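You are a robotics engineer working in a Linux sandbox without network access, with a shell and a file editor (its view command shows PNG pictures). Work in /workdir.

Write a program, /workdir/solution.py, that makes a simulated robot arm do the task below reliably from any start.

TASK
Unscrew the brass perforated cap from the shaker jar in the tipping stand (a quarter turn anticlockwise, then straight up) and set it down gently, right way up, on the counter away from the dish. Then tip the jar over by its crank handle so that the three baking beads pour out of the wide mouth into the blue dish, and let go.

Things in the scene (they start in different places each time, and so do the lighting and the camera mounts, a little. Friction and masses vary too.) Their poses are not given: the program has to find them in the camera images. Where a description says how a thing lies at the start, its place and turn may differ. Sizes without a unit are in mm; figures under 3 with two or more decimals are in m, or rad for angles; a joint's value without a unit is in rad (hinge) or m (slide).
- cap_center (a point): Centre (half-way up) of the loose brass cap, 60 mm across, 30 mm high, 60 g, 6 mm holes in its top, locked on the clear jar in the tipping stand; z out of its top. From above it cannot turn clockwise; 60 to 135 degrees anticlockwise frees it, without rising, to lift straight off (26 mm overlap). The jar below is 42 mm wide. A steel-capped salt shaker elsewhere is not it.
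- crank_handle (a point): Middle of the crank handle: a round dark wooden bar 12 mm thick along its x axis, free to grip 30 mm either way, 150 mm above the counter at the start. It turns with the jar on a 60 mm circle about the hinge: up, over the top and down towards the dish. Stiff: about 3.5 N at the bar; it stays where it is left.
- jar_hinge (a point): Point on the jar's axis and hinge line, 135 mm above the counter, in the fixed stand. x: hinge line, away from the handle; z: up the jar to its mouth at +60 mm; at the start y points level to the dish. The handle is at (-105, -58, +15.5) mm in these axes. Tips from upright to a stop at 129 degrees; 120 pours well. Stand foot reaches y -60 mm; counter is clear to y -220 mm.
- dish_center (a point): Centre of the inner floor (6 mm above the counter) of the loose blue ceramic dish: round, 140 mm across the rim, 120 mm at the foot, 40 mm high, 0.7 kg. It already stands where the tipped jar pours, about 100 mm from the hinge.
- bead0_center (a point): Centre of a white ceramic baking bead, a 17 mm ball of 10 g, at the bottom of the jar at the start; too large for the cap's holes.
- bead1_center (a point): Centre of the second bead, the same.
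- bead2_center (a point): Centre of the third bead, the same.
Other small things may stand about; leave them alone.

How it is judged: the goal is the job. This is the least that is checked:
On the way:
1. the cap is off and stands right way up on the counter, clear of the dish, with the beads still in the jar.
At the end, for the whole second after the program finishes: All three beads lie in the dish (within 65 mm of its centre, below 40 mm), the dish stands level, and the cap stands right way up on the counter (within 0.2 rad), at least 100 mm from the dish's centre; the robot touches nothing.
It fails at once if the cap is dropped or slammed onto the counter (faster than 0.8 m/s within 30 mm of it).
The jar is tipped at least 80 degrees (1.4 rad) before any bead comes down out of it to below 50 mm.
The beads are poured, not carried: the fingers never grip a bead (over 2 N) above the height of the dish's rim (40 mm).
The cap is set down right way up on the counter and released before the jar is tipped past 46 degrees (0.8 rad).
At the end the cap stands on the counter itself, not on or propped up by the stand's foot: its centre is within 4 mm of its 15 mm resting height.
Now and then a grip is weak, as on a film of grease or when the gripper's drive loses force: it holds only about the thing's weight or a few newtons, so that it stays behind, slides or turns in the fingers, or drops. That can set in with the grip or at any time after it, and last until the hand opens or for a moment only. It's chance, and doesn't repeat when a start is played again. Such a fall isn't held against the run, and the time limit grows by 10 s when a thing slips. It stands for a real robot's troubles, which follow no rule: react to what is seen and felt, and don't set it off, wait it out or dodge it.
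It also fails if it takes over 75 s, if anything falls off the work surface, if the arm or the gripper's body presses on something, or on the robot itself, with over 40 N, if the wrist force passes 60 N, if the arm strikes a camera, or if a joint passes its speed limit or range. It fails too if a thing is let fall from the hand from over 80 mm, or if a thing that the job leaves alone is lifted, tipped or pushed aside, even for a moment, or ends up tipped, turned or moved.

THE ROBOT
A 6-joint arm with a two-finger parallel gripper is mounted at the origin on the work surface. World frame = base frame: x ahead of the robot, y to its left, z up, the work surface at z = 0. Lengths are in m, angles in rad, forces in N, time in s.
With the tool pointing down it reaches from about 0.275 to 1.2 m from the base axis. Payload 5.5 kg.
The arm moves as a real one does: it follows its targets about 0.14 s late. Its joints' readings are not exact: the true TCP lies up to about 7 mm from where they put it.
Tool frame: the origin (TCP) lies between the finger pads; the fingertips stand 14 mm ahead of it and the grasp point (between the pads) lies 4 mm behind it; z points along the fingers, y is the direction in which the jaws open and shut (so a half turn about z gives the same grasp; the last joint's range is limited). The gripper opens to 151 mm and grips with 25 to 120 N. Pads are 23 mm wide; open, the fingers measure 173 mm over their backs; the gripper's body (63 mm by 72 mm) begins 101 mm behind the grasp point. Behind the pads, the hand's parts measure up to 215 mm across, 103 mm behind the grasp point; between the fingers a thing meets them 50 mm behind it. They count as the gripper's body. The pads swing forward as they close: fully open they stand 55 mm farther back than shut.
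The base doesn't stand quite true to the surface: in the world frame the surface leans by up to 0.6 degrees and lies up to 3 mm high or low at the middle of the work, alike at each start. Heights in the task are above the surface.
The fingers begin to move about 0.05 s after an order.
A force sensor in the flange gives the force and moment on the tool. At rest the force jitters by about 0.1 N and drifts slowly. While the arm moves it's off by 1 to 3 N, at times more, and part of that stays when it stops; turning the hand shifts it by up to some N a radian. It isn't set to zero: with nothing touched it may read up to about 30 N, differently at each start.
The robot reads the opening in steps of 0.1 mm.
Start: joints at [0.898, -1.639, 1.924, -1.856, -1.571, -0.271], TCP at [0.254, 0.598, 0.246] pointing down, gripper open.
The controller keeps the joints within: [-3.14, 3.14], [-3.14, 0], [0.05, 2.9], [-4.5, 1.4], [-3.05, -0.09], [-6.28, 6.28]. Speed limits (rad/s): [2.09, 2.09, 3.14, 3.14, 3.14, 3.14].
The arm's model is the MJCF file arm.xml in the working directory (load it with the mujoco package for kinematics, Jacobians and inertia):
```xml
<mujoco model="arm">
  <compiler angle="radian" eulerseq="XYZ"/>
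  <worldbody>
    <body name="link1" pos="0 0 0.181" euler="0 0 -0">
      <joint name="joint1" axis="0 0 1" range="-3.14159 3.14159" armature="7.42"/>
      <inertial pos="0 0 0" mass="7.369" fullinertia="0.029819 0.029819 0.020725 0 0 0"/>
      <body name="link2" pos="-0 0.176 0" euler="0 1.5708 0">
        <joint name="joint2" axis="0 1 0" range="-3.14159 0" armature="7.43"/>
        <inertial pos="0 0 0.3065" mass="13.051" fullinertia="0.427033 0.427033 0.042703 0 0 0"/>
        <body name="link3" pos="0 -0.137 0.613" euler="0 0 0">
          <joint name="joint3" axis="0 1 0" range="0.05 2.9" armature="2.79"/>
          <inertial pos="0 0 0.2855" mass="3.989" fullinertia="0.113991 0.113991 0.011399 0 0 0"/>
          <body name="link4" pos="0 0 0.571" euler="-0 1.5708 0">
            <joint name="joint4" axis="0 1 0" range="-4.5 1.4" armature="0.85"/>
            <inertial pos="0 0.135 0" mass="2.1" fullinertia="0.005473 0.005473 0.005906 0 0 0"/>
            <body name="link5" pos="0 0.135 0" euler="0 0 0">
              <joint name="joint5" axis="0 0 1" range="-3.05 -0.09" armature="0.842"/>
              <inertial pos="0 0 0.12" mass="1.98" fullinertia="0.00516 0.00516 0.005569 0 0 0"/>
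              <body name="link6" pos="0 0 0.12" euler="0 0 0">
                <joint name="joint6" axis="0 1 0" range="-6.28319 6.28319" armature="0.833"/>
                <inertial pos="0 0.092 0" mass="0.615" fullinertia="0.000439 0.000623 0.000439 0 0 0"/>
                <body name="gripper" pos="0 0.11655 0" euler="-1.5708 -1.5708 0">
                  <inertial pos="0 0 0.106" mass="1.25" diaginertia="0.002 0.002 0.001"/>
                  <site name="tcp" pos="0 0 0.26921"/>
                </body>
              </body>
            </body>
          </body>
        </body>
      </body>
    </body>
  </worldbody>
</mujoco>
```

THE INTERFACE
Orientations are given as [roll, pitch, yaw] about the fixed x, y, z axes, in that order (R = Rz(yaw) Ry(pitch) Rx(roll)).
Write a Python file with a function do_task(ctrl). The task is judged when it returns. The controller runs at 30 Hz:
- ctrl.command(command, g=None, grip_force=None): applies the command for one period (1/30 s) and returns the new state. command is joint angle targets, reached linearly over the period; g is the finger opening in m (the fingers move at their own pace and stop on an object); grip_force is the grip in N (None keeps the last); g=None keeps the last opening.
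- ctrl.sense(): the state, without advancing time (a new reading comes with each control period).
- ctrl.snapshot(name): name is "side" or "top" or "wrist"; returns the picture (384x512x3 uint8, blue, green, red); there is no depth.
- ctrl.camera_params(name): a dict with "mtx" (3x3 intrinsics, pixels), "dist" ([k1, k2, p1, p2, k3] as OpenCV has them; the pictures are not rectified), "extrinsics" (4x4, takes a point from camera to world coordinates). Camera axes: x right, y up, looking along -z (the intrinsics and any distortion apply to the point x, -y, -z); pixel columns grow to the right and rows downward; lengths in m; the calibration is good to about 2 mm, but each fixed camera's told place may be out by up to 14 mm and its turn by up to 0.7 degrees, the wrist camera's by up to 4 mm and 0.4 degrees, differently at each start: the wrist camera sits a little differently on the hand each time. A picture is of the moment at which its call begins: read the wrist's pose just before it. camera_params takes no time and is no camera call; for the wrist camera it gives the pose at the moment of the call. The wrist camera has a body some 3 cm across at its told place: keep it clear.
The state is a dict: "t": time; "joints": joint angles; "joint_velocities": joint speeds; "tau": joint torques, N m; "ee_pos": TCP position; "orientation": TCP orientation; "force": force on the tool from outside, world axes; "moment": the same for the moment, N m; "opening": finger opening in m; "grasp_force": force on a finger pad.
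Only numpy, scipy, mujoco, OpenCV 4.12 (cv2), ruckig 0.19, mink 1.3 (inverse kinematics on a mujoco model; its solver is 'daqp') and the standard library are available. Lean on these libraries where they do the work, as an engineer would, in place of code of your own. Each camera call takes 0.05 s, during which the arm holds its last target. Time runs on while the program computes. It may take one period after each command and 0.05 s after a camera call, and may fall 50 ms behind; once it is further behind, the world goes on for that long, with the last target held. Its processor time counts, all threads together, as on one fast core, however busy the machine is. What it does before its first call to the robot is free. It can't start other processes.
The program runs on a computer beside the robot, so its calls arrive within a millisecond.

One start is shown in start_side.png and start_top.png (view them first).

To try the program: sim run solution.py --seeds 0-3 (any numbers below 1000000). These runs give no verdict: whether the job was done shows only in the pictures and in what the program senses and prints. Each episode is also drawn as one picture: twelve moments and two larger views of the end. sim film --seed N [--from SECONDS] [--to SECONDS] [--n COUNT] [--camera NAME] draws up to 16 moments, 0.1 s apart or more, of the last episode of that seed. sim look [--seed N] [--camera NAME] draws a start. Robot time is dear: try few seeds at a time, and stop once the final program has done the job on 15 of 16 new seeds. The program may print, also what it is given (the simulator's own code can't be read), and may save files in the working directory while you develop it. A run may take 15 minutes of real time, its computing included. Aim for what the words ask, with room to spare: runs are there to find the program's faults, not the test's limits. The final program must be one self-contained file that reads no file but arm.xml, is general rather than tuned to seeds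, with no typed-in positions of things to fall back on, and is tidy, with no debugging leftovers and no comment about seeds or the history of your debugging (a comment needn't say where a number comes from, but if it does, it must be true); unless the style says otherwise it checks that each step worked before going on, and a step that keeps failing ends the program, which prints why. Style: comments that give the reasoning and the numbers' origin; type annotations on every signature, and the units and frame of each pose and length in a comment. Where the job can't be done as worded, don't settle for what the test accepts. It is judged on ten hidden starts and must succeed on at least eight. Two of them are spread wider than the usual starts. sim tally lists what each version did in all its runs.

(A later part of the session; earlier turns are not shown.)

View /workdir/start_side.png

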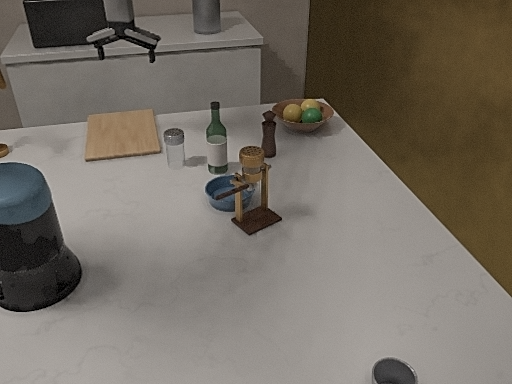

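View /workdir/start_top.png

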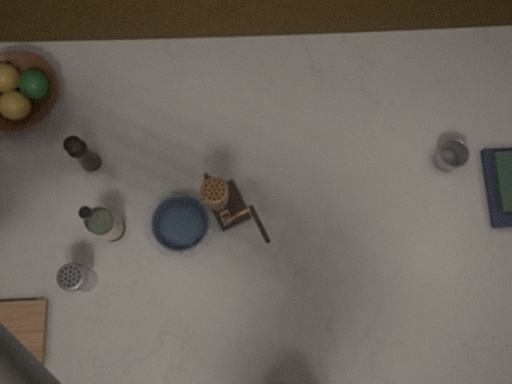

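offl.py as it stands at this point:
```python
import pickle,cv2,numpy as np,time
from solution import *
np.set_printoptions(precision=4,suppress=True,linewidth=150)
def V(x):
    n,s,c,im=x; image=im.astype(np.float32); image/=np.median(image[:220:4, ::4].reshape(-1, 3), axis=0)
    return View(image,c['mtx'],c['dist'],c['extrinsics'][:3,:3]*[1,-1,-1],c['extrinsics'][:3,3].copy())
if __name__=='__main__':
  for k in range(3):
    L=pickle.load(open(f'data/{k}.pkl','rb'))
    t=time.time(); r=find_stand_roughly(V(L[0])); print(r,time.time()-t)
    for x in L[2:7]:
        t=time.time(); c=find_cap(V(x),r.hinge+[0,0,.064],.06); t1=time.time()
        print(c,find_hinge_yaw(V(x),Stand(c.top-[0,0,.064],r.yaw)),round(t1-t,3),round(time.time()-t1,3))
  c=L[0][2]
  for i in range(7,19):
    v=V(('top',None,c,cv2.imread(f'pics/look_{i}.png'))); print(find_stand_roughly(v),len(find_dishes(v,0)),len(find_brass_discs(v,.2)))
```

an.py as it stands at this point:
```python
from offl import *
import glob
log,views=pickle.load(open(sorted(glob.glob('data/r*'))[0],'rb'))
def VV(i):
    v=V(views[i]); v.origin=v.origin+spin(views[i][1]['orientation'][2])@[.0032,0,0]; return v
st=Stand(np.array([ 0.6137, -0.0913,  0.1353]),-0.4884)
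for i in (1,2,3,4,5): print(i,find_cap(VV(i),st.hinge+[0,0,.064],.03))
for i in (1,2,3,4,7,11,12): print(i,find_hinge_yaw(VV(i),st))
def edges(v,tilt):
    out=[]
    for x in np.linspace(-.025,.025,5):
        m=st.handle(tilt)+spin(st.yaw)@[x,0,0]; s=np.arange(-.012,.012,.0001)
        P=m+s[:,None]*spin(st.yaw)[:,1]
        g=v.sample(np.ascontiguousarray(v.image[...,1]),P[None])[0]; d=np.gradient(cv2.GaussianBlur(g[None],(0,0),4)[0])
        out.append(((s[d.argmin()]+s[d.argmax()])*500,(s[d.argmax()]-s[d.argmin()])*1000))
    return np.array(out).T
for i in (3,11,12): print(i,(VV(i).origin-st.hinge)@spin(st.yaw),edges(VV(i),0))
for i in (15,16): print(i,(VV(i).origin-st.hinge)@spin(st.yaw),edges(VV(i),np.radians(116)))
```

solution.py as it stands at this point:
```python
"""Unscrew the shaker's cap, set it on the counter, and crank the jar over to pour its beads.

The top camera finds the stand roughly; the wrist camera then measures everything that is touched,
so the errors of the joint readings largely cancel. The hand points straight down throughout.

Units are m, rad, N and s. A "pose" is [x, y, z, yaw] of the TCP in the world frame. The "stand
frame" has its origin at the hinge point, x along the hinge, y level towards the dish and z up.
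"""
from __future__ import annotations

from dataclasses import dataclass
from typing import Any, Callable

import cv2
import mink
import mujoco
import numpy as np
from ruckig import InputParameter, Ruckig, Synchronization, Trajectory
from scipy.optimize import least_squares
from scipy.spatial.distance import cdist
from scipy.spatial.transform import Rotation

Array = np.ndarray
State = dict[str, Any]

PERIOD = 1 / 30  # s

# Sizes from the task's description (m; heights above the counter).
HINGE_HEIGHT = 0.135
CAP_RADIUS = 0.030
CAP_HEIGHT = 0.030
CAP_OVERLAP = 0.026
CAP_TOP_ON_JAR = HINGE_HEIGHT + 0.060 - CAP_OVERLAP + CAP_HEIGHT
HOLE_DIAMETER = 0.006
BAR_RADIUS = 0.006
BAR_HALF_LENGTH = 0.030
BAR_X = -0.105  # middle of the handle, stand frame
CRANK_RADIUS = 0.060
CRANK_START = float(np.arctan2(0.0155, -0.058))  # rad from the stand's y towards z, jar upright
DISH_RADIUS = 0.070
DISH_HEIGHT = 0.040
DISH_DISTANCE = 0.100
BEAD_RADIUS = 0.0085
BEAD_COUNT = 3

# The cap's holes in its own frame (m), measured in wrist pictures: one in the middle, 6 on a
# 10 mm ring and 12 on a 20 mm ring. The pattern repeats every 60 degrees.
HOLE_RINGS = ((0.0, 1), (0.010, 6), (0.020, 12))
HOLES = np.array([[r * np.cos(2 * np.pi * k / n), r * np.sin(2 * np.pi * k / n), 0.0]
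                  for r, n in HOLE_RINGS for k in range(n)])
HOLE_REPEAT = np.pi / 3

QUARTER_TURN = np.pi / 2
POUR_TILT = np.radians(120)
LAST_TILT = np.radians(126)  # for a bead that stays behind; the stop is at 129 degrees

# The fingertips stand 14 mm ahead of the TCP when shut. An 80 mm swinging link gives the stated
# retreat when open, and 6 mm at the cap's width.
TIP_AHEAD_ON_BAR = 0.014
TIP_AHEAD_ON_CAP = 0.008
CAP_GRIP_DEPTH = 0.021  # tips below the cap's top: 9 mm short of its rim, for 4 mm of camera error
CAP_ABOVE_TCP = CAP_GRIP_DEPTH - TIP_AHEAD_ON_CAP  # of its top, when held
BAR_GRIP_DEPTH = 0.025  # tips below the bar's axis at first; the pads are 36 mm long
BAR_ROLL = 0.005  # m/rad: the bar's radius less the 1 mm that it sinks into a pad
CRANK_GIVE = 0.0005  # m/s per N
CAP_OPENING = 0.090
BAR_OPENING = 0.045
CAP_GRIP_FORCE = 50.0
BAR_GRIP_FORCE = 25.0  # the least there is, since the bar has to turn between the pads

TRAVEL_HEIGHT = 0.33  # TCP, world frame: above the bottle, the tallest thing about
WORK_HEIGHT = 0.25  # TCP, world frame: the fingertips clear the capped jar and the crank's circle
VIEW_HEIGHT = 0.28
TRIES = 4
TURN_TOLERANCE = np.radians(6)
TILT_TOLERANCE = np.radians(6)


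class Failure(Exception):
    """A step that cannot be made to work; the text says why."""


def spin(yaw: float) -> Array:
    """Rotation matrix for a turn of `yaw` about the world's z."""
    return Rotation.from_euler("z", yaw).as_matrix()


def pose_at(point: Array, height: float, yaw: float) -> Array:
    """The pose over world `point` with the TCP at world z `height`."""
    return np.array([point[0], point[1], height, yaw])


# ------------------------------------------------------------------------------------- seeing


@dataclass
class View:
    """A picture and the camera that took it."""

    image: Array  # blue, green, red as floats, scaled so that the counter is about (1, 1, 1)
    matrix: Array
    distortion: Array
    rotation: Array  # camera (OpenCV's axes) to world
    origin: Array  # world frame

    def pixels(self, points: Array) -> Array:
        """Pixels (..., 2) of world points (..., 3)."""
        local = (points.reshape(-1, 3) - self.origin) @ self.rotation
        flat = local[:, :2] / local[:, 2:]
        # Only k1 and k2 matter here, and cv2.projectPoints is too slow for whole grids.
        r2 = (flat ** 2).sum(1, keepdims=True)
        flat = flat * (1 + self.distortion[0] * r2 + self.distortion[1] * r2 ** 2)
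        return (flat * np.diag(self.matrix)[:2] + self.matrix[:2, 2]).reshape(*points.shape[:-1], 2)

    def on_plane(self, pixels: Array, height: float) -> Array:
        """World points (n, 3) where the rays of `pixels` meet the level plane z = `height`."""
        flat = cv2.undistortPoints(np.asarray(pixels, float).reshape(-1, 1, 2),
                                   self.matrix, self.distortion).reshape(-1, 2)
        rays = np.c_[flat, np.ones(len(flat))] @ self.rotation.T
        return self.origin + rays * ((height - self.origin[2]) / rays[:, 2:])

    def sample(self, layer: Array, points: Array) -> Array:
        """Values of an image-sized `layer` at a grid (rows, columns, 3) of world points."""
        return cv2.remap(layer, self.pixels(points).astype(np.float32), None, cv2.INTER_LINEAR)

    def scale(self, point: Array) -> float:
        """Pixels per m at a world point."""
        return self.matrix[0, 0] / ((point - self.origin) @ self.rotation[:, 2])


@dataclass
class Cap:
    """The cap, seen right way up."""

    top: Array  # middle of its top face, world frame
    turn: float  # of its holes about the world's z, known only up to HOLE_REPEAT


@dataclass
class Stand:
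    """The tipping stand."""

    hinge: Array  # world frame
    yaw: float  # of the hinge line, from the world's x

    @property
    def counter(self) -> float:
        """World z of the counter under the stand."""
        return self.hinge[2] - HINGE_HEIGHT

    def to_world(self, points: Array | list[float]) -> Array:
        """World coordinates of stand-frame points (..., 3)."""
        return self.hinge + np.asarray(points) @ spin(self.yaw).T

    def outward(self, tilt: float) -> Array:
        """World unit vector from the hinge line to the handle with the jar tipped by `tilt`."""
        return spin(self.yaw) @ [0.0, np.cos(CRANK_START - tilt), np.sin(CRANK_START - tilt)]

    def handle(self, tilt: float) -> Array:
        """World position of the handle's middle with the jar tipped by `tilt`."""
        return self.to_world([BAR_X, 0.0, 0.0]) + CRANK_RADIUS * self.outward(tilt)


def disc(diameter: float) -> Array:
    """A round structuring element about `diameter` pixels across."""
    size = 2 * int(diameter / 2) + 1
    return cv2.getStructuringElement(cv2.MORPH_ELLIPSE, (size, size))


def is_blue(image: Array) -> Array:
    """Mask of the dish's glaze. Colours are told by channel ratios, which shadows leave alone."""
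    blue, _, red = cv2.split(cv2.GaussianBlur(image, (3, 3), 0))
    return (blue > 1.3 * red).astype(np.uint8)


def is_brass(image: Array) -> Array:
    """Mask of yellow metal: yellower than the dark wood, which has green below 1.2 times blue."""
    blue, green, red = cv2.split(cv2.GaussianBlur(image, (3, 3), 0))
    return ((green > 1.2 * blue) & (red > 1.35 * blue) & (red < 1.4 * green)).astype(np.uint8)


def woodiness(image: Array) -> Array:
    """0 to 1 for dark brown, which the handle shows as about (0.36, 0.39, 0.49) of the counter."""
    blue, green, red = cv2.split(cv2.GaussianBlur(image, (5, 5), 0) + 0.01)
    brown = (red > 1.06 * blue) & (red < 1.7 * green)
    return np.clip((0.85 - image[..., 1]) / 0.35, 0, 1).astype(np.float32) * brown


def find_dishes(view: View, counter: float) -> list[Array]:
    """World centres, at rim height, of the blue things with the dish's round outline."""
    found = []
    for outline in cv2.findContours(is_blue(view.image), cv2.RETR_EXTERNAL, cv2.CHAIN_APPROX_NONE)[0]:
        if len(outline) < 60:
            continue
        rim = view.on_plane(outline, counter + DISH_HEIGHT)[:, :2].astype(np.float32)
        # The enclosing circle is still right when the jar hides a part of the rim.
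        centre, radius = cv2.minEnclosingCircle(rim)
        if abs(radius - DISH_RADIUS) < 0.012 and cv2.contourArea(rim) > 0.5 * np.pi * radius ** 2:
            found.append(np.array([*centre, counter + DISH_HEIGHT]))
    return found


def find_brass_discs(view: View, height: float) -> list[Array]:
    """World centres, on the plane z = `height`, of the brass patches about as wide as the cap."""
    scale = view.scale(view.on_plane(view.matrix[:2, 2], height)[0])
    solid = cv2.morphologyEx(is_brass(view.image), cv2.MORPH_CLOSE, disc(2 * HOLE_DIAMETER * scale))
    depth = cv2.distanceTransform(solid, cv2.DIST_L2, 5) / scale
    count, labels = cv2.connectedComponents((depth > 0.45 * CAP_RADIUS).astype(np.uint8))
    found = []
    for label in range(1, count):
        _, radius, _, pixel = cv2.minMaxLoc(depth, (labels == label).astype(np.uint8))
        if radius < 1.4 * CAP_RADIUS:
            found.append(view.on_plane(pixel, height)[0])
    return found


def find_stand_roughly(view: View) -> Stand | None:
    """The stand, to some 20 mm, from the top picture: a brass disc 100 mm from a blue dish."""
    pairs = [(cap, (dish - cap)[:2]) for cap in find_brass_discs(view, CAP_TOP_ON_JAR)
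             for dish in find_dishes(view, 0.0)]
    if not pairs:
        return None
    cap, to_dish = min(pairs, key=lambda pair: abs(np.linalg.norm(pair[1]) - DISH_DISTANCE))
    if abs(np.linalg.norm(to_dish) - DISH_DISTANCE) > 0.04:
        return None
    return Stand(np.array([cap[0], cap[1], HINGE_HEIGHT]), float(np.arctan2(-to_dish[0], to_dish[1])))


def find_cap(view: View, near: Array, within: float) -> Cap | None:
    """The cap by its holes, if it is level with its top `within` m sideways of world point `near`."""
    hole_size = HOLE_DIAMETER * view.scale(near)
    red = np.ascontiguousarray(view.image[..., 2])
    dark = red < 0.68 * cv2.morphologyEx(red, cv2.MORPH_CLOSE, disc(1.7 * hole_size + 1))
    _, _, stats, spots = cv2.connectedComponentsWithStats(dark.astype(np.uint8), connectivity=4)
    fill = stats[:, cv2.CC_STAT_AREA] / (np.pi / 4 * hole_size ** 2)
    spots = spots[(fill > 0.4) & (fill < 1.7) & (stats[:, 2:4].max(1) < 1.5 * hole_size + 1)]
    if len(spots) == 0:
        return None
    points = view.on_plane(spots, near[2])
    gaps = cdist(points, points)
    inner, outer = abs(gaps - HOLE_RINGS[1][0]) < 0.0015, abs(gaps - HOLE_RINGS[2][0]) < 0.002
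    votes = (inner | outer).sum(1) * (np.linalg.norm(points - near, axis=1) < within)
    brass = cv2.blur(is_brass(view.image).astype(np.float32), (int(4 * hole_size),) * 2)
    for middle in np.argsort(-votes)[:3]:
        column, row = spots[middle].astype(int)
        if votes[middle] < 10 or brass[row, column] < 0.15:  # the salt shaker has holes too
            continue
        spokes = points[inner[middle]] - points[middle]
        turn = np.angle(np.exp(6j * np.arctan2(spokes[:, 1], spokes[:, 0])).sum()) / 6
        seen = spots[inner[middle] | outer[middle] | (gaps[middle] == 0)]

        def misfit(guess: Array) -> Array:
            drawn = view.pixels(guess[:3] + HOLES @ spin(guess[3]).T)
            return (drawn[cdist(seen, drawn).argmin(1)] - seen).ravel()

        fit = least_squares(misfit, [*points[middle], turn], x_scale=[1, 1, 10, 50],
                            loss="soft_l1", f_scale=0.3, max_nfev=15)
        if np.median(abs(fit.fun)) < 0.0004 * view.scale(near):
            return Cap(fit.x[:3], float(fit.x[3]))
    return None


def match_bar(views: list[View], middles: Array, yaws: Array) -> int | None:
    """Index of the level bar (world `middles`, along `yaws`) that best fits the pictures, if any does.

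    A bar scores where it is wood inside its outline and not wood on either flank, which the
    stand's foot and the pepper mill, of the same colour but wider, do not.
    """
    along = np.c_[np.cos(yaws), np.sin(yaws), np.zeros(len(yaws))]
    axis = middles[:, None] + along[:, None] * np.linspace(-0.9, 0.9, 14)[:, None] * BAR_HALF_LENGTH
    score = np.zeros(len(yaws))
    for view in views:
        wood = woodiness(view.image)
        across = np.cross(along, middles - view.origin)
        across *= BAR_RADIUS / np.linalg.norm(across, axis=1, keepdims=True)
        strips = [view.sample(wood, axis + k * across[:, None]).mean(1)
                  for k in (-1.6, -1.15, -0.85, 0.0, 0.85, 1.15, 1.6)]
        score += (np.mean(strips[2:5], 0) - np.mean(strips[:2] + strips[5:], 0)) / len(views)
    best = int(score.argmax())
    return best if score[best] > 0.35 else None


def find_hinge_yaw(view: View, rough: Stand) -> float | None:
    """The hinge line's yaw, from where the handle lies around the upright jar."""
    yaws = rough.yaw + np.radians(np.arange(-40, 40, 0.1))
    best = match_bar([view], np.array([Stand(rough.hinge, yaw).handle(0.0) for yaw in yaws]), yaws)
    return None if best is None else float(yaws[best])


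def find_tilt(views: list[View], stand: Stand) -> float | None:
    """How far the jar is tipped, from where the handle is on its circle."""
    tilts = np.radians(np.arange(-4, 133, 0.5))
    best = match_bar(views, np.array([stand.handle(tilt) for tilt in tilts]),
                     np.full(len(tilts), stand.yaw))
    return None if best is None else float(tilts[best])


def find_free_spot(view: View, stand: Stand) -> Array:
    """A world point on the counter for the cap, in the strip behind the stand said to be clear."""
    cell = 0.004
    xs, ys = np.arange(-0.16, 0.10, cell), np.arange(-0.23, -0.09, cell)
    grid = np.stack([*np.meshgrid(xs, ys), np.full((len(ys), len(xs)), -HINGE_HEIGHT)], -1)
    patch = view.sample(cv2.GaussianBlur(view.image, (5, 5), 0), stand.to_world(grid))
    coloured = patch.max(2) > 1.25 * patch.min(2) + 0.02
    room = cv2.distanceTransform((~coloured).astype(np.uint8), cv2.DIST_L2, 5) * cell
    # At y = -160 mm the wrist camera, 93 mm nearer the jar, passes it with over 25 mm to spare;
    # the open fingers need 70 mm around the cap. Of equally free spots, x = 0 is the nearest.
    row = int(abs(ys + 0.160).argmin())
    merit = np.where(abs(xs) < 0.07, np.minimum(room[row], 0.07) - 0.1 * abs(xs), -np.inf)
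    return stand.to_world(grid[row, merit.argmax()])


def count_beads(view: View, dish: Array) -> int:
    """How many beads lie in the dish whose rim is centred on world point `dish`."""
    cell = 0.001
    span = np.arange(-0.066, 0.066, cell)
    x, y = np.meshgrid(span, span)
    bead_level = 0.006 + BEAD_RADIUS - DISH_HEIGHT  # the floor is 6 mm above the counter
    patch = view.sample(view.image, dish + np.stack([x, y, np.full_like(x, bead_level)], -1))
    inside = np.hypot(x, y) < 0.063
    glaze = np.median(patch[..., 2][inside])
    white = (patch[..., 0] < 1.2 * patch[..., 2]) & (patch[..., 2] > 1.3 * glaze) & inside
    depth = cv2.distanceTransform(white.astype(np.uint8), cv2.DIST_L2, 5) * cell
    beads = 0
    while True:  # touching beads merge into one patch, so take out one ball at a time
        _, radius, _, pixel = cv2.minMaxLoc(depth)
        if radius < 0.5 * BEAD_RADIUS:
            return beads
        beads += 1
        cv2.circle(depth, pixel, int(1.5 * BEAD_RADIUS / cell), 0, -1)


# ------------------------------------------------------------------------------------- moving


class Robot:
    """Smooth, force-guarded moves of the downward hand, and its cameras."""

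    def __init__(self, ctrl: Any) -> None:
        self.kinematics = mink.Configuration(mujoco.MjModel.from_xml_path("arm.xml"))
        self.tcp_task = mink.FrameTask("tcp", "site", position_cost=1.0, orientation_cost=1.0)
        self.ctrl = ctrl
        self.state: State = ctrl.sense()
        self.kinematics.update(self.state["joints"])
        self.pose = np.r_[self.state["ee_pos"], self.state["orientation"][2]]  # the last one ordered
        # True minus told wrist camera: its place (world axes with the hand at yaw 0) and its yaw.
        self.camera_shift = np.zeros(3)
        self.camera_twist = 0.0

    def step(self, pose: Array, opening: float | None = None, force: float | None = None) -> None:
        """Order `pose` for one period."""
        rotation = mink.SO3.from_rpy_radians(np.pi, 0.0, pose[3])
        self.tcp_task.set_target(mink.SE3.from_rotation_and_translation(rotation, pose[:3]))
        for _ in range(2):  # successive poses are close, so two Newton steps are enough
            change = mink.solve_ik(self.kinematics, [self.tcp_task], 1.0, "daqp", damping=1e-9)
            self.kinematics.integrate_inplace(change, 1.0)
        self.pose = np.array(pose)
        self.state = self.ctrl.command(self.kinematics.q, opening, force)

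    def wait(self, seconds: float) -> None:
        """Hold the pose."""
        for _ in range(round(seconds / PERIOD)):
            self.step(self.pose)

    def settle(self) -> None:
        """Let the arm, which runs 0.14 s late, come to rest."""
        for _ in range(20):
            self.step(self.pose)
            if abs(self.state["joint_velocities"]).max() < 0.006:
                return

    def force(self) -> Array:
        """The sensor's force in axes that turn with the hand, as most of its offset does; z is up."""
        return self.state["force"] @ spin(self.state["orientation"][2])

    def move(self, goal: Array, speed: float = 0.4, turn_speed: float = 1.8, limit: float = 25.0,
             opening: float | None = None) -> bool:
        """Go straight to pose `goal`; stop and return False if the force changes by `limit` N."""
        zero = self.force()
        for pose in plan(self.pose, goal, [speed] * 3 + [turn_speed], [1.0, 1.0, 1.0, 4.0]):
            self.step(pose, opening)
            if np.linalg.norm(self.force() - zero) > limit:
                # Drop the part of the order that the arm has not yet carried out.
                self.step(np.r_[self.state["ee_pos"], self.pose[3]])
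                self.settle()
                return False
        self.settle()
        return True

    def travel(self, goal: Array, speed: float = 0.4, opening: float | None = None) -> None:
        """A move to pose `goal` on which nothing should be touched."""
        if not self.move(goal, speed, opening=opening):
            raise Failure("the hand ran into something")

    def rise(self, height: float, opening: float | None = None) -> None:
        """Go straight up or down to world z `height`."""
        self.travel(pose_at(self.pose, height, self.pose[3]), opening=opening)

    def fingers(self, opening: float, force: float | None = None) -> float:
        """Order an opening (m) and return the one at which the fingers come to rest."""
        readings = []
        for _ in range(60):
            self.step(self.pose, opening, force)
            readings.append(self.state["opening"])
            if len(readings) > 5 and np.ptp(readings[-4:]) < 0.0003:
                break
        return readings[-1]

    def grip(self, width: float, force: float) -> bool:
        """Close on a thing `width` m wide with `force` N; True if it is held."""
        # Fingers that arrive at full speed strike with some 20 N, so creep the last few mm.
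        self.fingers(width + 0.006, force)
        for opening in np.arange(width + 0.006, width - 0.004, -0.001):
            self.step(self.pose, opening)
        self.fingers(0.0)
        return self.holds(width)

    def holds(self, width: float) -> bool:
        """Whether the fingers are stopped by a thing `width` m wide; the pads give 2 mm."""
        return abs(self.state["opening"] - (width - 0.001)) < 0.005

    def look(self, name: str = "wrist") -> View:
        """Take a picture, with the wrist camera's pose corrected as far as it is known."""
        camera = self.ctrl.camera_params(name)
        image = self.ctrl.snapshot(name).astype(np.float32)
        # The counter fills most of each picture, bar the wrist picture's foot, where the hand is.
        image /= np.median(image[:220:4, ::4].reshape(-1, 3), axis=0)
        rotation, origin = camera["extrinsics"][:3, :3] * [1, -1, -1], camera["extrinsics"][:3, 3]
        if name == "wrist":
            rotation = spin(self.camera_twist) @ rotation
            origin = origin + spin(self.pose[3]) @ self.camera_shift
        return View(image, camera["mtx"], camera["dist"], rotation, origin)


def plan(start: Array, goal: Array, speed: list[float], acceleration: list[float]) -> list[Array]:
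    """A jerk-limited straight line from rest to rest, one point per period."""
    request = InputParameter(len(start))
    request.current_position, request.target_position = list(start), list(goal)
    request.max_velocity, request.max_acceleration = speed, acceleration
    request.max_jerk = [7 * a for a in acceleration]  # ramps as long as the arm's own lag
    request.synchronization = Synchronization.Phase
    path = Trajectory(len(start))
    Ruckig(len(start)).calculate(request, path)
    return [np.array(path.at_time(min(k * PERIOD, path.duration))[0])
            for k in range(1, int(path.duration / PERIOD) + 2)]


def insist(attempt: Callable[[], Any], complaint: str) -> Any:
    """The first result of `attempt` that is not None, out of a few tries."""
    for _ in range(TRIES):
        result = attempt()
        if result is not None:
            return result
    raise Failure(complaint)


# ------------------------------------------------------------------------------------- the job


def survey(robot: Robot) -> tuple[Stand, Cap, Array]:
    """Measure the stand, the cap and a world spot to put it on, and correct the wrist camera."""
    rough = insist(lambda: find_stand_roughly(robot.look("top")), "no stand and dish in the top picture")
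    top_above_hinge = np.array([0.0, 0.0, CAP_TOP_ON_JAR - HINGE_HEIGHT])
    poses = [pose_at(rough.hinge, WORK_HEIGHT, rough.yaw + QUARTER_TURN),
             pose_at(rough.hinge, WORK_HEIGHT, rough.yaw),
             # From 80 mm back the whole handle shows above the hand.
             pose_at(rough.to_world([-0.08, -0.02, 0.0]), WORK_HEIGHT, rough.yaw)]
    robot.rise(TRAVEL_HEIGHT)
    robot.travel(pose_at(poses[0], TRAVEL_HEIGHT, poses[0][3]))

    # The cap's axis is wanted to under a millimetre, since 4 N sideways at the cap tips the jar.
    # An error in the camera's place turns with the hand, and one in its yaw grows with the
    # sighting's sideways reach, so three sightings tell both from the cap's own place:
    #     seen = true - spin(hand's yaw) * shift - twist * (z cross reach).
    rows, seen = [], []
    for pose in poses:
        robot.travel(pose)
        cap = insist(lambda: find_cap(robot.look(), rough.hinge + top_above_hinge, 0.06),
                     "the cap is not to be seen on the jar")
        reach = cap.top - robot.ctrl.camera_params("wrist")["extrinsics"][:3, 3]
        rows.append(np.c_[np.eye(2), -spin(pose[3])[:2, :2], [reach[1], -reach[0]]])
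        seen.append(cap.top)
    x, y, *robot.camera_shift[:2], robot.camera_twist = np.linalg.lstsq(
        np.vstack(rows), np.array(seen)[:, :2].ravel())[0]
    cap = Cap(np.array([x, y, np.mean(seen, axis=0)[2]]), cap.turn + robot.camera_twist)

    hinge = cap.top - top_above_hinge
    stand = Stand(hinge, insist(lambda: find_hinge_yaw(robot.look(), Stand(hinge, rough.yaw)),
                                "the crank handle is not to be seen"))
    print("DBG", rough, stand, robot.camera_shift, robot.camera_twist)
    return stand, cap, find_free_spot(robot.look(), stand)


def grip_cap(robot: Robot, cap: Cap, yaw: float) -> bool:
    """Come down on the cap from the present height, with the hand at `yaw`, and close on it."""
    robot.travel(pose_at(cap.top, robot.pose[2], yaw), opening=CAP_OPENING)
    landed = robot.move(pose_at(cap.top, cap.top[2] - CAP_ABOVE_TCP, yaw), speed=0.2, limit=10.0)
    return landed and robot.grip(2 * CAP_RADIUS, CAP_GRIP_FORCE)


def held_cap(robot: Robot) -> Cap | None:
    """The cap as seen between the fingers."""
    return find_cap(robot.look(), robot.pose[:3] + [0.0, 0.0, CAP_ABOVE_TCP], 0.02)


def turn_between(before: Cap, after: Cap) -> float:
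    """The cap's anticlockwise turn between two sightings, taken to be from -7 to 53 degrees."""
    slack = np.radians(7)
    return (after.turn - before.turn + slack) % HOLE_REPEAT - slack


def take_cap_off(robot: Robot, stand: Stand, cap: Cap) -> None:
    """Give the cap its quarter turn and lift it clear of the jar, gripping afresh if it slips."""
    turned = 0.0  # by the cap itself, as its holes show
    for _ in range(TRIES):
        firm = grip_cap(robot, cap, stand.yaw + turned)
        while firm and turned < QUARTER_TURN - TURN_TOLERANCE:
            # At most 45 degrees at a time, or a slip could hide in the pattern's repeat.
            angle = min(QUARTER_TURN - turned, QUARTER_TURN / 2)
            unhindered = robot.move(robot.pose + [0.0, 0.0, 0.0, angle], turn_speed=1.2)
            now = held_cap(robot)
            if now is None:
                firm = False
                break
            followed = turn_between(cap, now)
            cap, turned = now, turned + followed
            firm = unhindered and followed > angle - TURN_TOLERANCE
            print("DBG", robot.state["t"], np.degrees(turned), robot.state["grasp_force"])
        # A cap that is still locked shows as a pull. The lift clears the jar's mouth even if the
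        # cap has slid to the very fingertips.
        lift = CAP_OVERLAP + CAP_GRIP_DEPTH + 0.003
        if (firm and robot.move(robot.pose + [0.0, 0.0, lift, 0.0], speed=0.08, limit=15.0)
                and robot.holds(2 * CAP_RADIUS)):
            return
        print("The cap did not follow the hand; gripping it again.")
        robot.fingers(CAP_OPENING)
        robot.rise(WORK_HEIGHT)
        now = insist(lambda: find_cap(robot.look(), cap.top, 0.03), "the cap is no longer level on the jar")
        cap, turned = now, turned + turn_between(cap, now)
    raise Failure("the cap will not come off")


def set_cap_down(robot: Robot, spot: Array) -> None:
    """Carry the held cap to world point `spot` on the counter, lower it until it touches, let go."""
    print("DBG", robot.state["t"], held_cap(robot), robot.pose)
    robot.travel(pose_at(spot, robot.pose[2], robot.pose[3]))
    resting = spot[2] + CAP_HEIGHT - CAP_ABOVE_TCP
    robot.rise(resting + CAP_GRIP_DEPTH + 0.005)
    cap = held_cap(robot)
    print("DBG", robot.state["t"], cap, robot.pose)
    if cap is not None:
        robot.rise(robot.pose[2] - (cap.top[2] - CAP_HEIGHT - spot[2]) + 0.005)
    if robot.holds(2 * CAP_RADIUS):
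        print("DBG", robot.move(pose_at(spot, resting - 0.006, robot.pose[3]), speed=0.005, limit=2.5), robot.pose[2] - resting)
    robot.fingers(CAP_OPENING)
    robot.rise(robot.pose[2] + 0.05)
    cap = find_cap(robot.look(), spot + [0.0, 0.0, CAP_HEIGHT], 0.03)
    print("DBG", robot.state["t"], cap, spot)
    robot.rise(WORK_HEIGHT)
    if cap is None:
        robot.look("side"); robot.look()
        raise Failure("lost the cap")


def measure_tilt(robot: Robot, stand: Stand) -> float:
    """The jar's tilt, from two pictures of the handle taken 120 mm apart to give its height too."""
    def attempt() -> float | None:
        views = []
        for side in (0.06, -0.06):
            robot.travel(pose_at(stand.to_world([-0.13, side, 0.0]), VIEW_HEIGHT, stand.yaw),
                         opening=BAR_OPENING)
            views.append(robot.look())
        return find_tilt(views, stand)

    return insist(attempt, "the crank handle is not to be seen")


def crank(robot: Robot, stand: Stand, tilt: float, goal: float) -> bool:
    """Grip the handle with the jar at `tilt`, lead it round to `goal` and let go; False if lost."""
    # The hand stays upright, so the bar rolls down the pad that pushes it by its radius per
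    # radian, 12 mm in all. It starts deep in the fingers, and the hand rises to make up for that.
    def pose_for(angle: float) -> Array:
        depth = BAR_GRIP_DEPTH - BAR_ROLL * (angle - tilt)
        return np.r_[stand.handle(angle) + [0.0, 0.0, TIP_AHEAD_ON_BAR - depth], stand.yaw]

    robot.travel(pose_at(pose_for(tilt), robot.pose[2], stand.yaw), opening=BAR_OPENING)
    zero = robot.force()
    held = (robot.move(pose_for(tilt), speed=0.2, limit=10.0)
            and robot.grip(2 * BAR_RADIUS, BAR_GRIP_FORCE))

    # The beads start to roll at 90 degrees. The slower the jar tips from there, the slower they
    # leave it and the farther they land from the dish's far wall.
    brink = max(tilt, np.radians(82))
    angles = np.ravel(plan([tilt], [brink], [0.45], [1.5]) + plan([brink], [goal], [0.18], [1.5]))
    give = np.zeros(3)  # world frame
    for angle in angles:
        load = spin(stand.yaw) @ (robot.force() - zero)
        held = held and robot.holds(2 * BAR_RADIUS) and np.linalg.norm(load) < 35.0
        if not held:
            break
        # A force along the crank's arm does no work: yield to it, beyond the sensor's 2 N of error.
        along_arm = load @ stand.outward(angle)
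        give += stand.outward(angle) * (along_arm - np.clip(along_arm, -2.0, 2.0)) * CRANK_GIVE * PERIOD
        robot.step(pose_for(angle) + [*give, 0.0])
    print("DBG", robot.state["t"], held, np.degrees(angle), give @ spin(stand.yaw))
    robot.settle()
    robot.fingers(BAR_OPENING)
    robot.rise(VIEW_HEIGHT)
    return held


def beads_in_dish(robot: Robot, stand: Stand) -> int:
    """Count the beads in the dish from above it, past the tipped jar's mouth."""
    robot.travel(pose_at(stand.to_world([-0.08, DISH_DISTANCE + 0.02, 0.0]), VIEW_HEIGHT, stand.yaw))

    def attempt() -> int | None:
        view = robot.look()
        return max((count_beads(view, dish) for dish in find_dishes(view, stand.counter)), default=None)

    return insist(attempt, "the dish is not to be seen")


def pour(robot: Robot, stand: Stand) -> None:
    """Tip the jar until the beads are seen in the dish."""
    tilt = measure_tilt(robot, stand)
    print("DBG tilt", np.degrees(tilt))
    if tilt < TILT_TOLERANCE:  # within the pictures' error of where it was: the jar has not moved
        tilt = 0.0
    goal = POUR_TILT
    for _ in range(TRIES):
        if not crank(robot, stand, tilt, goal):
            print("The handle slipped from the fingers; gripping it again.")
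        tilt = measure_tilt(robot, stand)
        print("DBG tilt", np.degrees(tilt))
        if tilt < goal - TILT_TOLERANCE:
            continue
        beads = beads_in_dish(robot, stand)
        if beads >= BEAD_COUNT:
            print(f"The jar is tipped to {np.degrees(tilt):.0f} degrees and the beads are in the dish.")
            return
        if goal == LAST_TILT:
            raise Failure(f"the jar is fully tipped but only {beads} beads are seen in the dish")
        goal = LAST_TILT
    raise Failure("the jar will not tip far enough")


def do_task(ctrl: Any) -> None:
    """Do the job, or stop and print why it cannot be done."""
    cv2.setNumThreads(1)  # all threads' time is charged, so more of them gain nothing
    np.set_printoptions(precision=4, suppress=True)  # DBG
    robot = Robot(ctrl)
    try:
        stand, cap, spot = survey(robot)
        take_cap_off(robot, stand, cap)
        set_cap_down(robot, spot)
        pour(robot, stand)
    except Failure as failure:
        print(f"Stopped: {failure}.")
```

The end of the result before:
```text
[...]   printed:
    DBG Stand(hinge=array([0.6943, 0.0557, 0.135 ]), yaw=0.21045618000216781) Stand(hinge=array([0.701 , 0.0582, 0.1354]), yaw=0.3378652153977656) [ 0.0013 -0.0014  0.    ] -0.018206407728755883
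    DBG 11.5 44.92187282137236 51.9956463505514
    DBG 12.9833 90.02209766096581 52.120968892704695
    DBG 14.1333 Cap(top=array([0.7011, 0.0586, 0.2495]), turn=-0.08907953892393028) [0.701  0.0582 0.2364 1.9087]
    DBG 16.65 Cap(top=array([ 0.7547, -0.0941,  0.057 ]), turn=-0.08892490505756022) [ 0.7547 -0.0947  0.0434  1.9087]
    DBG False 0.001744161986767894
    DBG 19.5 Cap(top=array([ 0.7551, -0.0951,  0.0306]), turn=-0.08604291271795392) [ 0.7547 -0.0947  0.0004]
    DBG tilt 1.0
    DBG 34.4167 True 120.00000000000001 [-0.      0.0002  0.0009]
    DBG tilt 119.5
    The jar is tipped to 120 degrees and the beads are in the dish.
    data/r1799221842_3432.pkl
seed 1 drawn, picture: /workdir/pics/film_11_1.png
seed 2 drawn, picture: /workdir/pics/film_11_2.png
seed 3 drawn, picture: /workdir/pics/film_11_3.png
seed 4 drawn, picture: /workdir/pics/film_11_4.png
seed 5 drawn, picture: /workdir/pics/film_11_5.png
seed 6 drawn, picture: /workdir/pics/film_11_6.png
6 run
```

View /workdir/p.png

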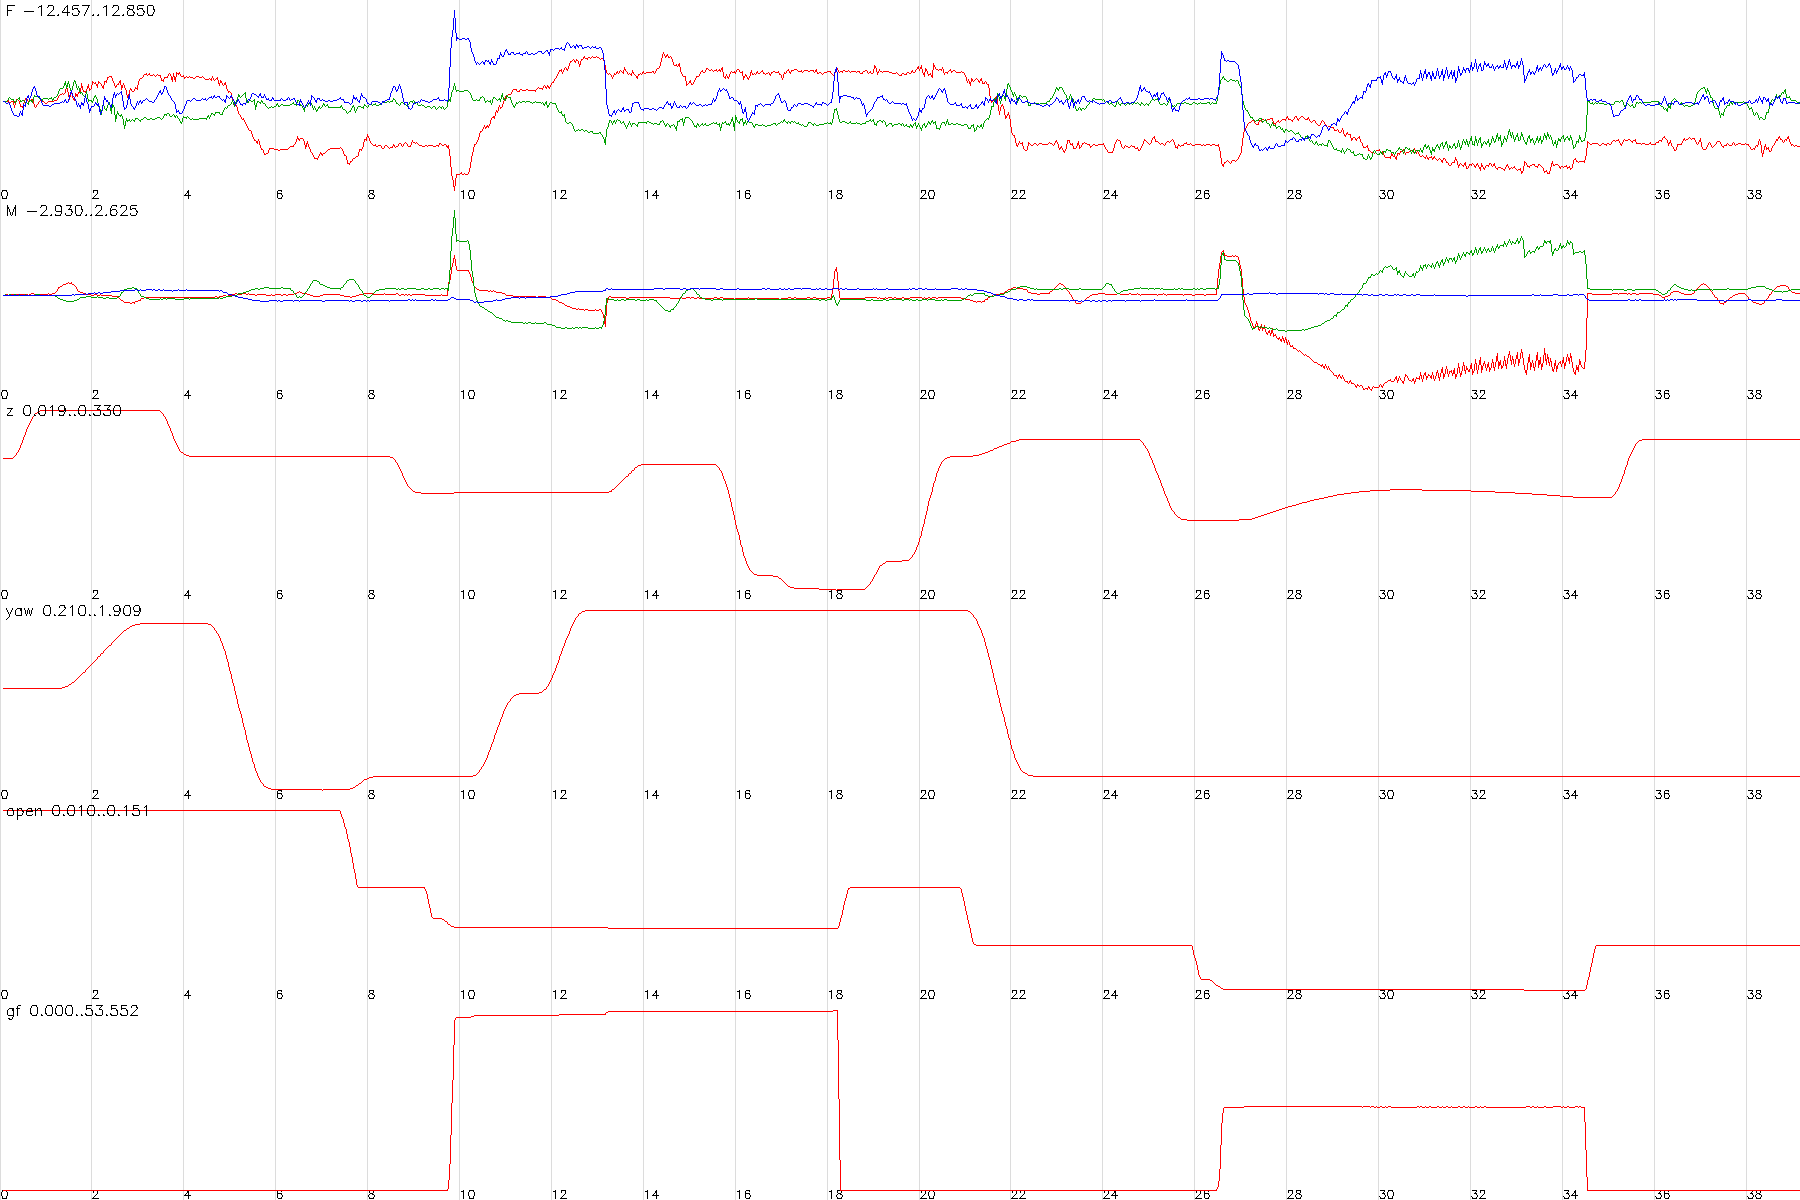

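```bash
cd /workdir; cat > an.py <<'E'
from offl import *
import glob,solution
for f in sorted(glob.glob('data/r*')):
    log,views=pickle.load(open(f,'rb'))
    L=[s for s in log if s['grasp_force']<.5]
    F=np.array([s['force'] for s in L]); y=np.array([s['orientation'][2] for s in L])
    A=np.vstack([np.c_[np.eye(2),spin(a)[:2,:2]] for a in y]); x=np.linalg.lstsq(A,F[:,:2].ravel())[0]
    r=F[:,:2].ravel()-A@x
    print('world',x[:2],'tool',x[2:],'res',abs(r).max().round(1),'z',np.ptp(F[:,2]).round(1))
# bottle height
L=pickle.load(open('data/0.pkl','rb')); 
cv2.imwrite('m2.png',np.hstack([L[0][3],L[1][3]]))
T=[]
for f in sorted(glob.glob('data/r*'))[1:]:
    log,views=pickle.load(open(f,'rb')); T.append(views[-1][3])
    v=V(views[-1]); c=find_cap(v,np.array([.6,-.1,.033]),.5); v2=V(views[-2]); print(c,find_cap(v2,np.array([.6,-.1,.033]),.5))
cv2.imwrite('m.png',np.vstack([np.hstack(T[:3]),np.hstack(T[3:6])]))
E
python an.py
```

View /workdir/m.png

View /workdir/m2.png

View /workdir/pics/film_11_5.png

```text
world [ 2.0862 -1.0235] tool [8.0018 1.8195] res 3.1 z 5.1
world [-2.1184 -1.7334] tool [-0.0569 -2.0312] res 3.2 z 5.9
world [ 2.292  -1.2711] tool [ 1.4693 -0.4239] res 2.8 z 5.3
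world [-4.8792  1.6426] tool [-3.3488  2.1415] res 2.7 z 5.4
world [-2.1537 -2.2024] tool [-2.7357 -4.6742] res 3.2 z 5.0
world [  2.7095 -11.3892] tool [2.3918 2.109 ] res 3.6 z 5.7
world [-5.5236  4.9808] tool [4.7167 0.0589] res 2.8 z 5.0
Cap(top=array([ 0.5583, -0.24  ,  0.0291]), turn=0.18781068651278446) Cap(top=array([ 0.5573, -0.2364,  0.0308]), turn=0.18737431348683095)
Cap(top=array([ 0.6794, -0.2217,  0.0266]), turn=-0.22758766554385249) Cap(top=array([ 0.6772, -0.2198,  0.0285]), turn=-0.2293649255192327)
Cap(top=array([ 0.5077, -0.1786,  0.0276]), turn=-0.027343962056121468) Cap(top=array([ 0.5055, -0.1755,  0.0253]), turn=-0.02693736185100787)
Cap(top=array([ 0.6898, -0.1199,  0.0272]), turn=0.027934136955448316) Cap(top=array([ 0.6871, -0.1193,  0.0288]), turn=0.0200745126148578)
Cap(top=array([ 0.5802, -0.0392,  0.0285]), turn=0.5322818237690862) Cap(top=array([ 0.5782, -0.0378,  0.0276]), turn=-0.5201685233979658)
Cap(top=array([ 0.7566, -0.0938,  0.0283]), turn=-0.06464682038388057) Cap(top=array([ 0.7538, -0.0928,  0.0289]), turn=-0.065865714597772)
```

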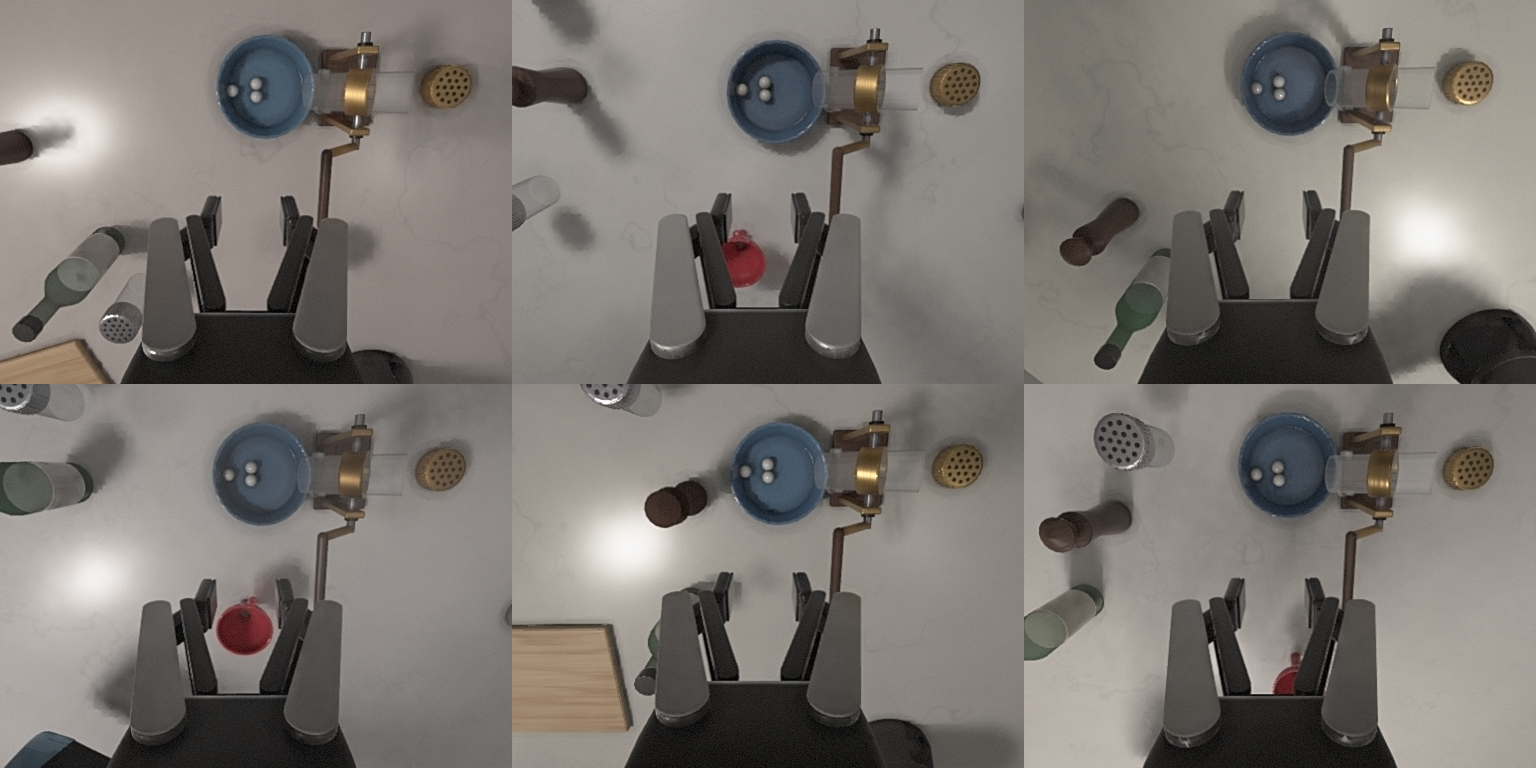

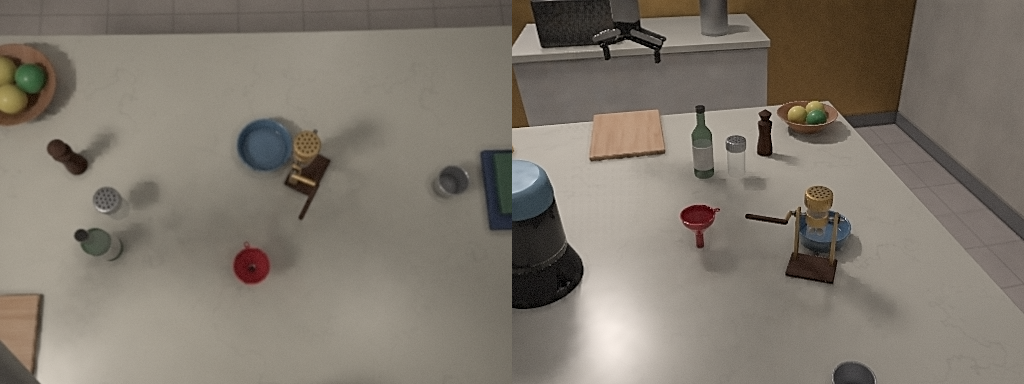

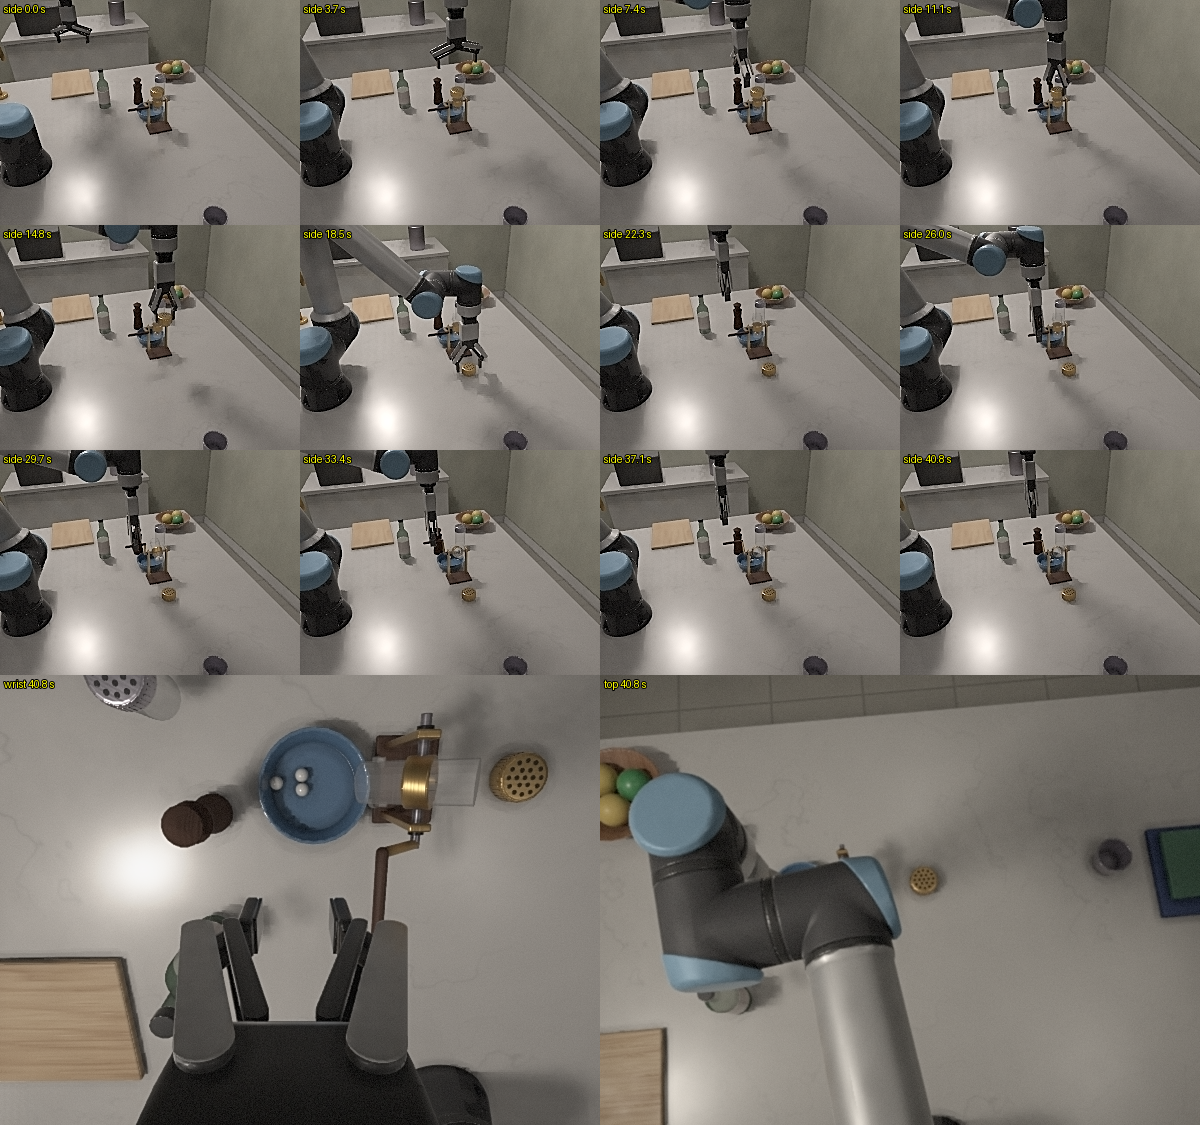

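```bash
cd /workdir; cat > an.py <<'E'
from offl import *
import glob,solution
L=pickle.load(open('data/0.pkl','rb')); a,b=V(L[0]),V(L[1])
for p,q in (((81,235),(700-512,107)),((57,149),(765-512,111)),((107,198),(736-512,139))):
    print(min((np.linalg.norm(a.on_plane([p],z)-b.on_plane([q],z)),z) for z in np.arange(0,.4,.002)))
src=open('solution.py').read().replace("    best = int(score.argmax())","    best = int(score.argmax()); print('  score %.2f'%score[best],end='')").replace("        if np.median(abs(fit.fun))","        print('  n%d %.2f b%.2f'%(len(seen),1000*np.median(abs(fit.fun))/view.scale(near),brass[row,column]),end='')\n        if np.median(abs(fit.fun))").replace("        beads += 1","        beads += 1; print('  r%.1f'%(radius*1000),end='')")
open('tmpsol.py','w').write(src); import tmpsol as S
for f in sorted(glob.glob('data/r*'))[1:]:
    log,views=pickle.load(open(f,'rb')); vs=[V(v) for v in views]
    r=S.find_stand_roughly(vs[0])
    for i in (1,2,3,6,7): c=S.find_cap(vs[i],r.hinge+[0,0,.064],.06); c3=c if i==3 else locals().get('c3')
    st=S.Stand(c3.top-[0,0,.064],r.yaw); st.yaw=S.find_hinge_yaw(vs[3],st)
    S.find_tilt(vs[-5:-3],st);S.find_tilt(vs[-3:-1],st)
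    S.find_cap(vs[-1],np.array([.6,-.1,.033]),.5)
    [S.count_beads(vs[-1],d) for d in S.find_dishes(vs[-1],0)]
    print()
E
python an.py
```

```text
(np.float64(0.014808158907940492), np.float64(0.216))
(np.float64(0.013035420881375293), np.float64(0.146))
(np.float64(0.018022300089907673), np.float64(0.114))
  n19 0.03 b1.00  n19 0.08 b1.00  n19 0.03 b1.00  n19 0.05 b0.97  n19 0.06 b0.97  score 0.86  score 0.79  score 0.73  n19 0.12 b1.00  r7.2  r7.2  r6.4
  n19 0.07 b1.00  n19 0.07 b1.00  n19 0.05 b0.99  n19 0.04 b0.95  n19 0.04 b0.94  score 0.90  score 0.74  score 0.75  n19 0.16 b1.00  r7.8  r7.6  r6.4
  n19 0.05 b1.00  n19 0.05 b1.00  n19 0.04 b0.98  n19 0.04 b0.98  n19 0.07 b0.96  score 0.73  score 0.69  score 0.72  n19 0.09 b1.00  r7.8  r7.8  r7.0
  n19 0.05 b1.00  n19 0.06 b1.00  n19 0.05 b0.98  n19 0.05 b0.96  n19 0.04 b0.96  score 0.73  score 0.64  score 0.70  n19 0.11 b0.93  r7.6  r7.6  r6.4
  n19 0.05 b1.00  n19 0.06 b1.00  n19 0.05 b1.00  n19 0.06 b0.98  n19 0.03 b0.98  score 0.85  score 0.86  score 0.73  n19 0.12 b1.00  r7.6  r7.6  r7.0
  n19 0.05 b1.00  n19 0.04 b1.00  n19 0.06 b0.98  n19 0.05 b0.97  n19 0.03 b0.98  score 0.82  score 0.77  score 0.74  n19 0.09 b1.00  r8.2  r8.0  r7.6
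```

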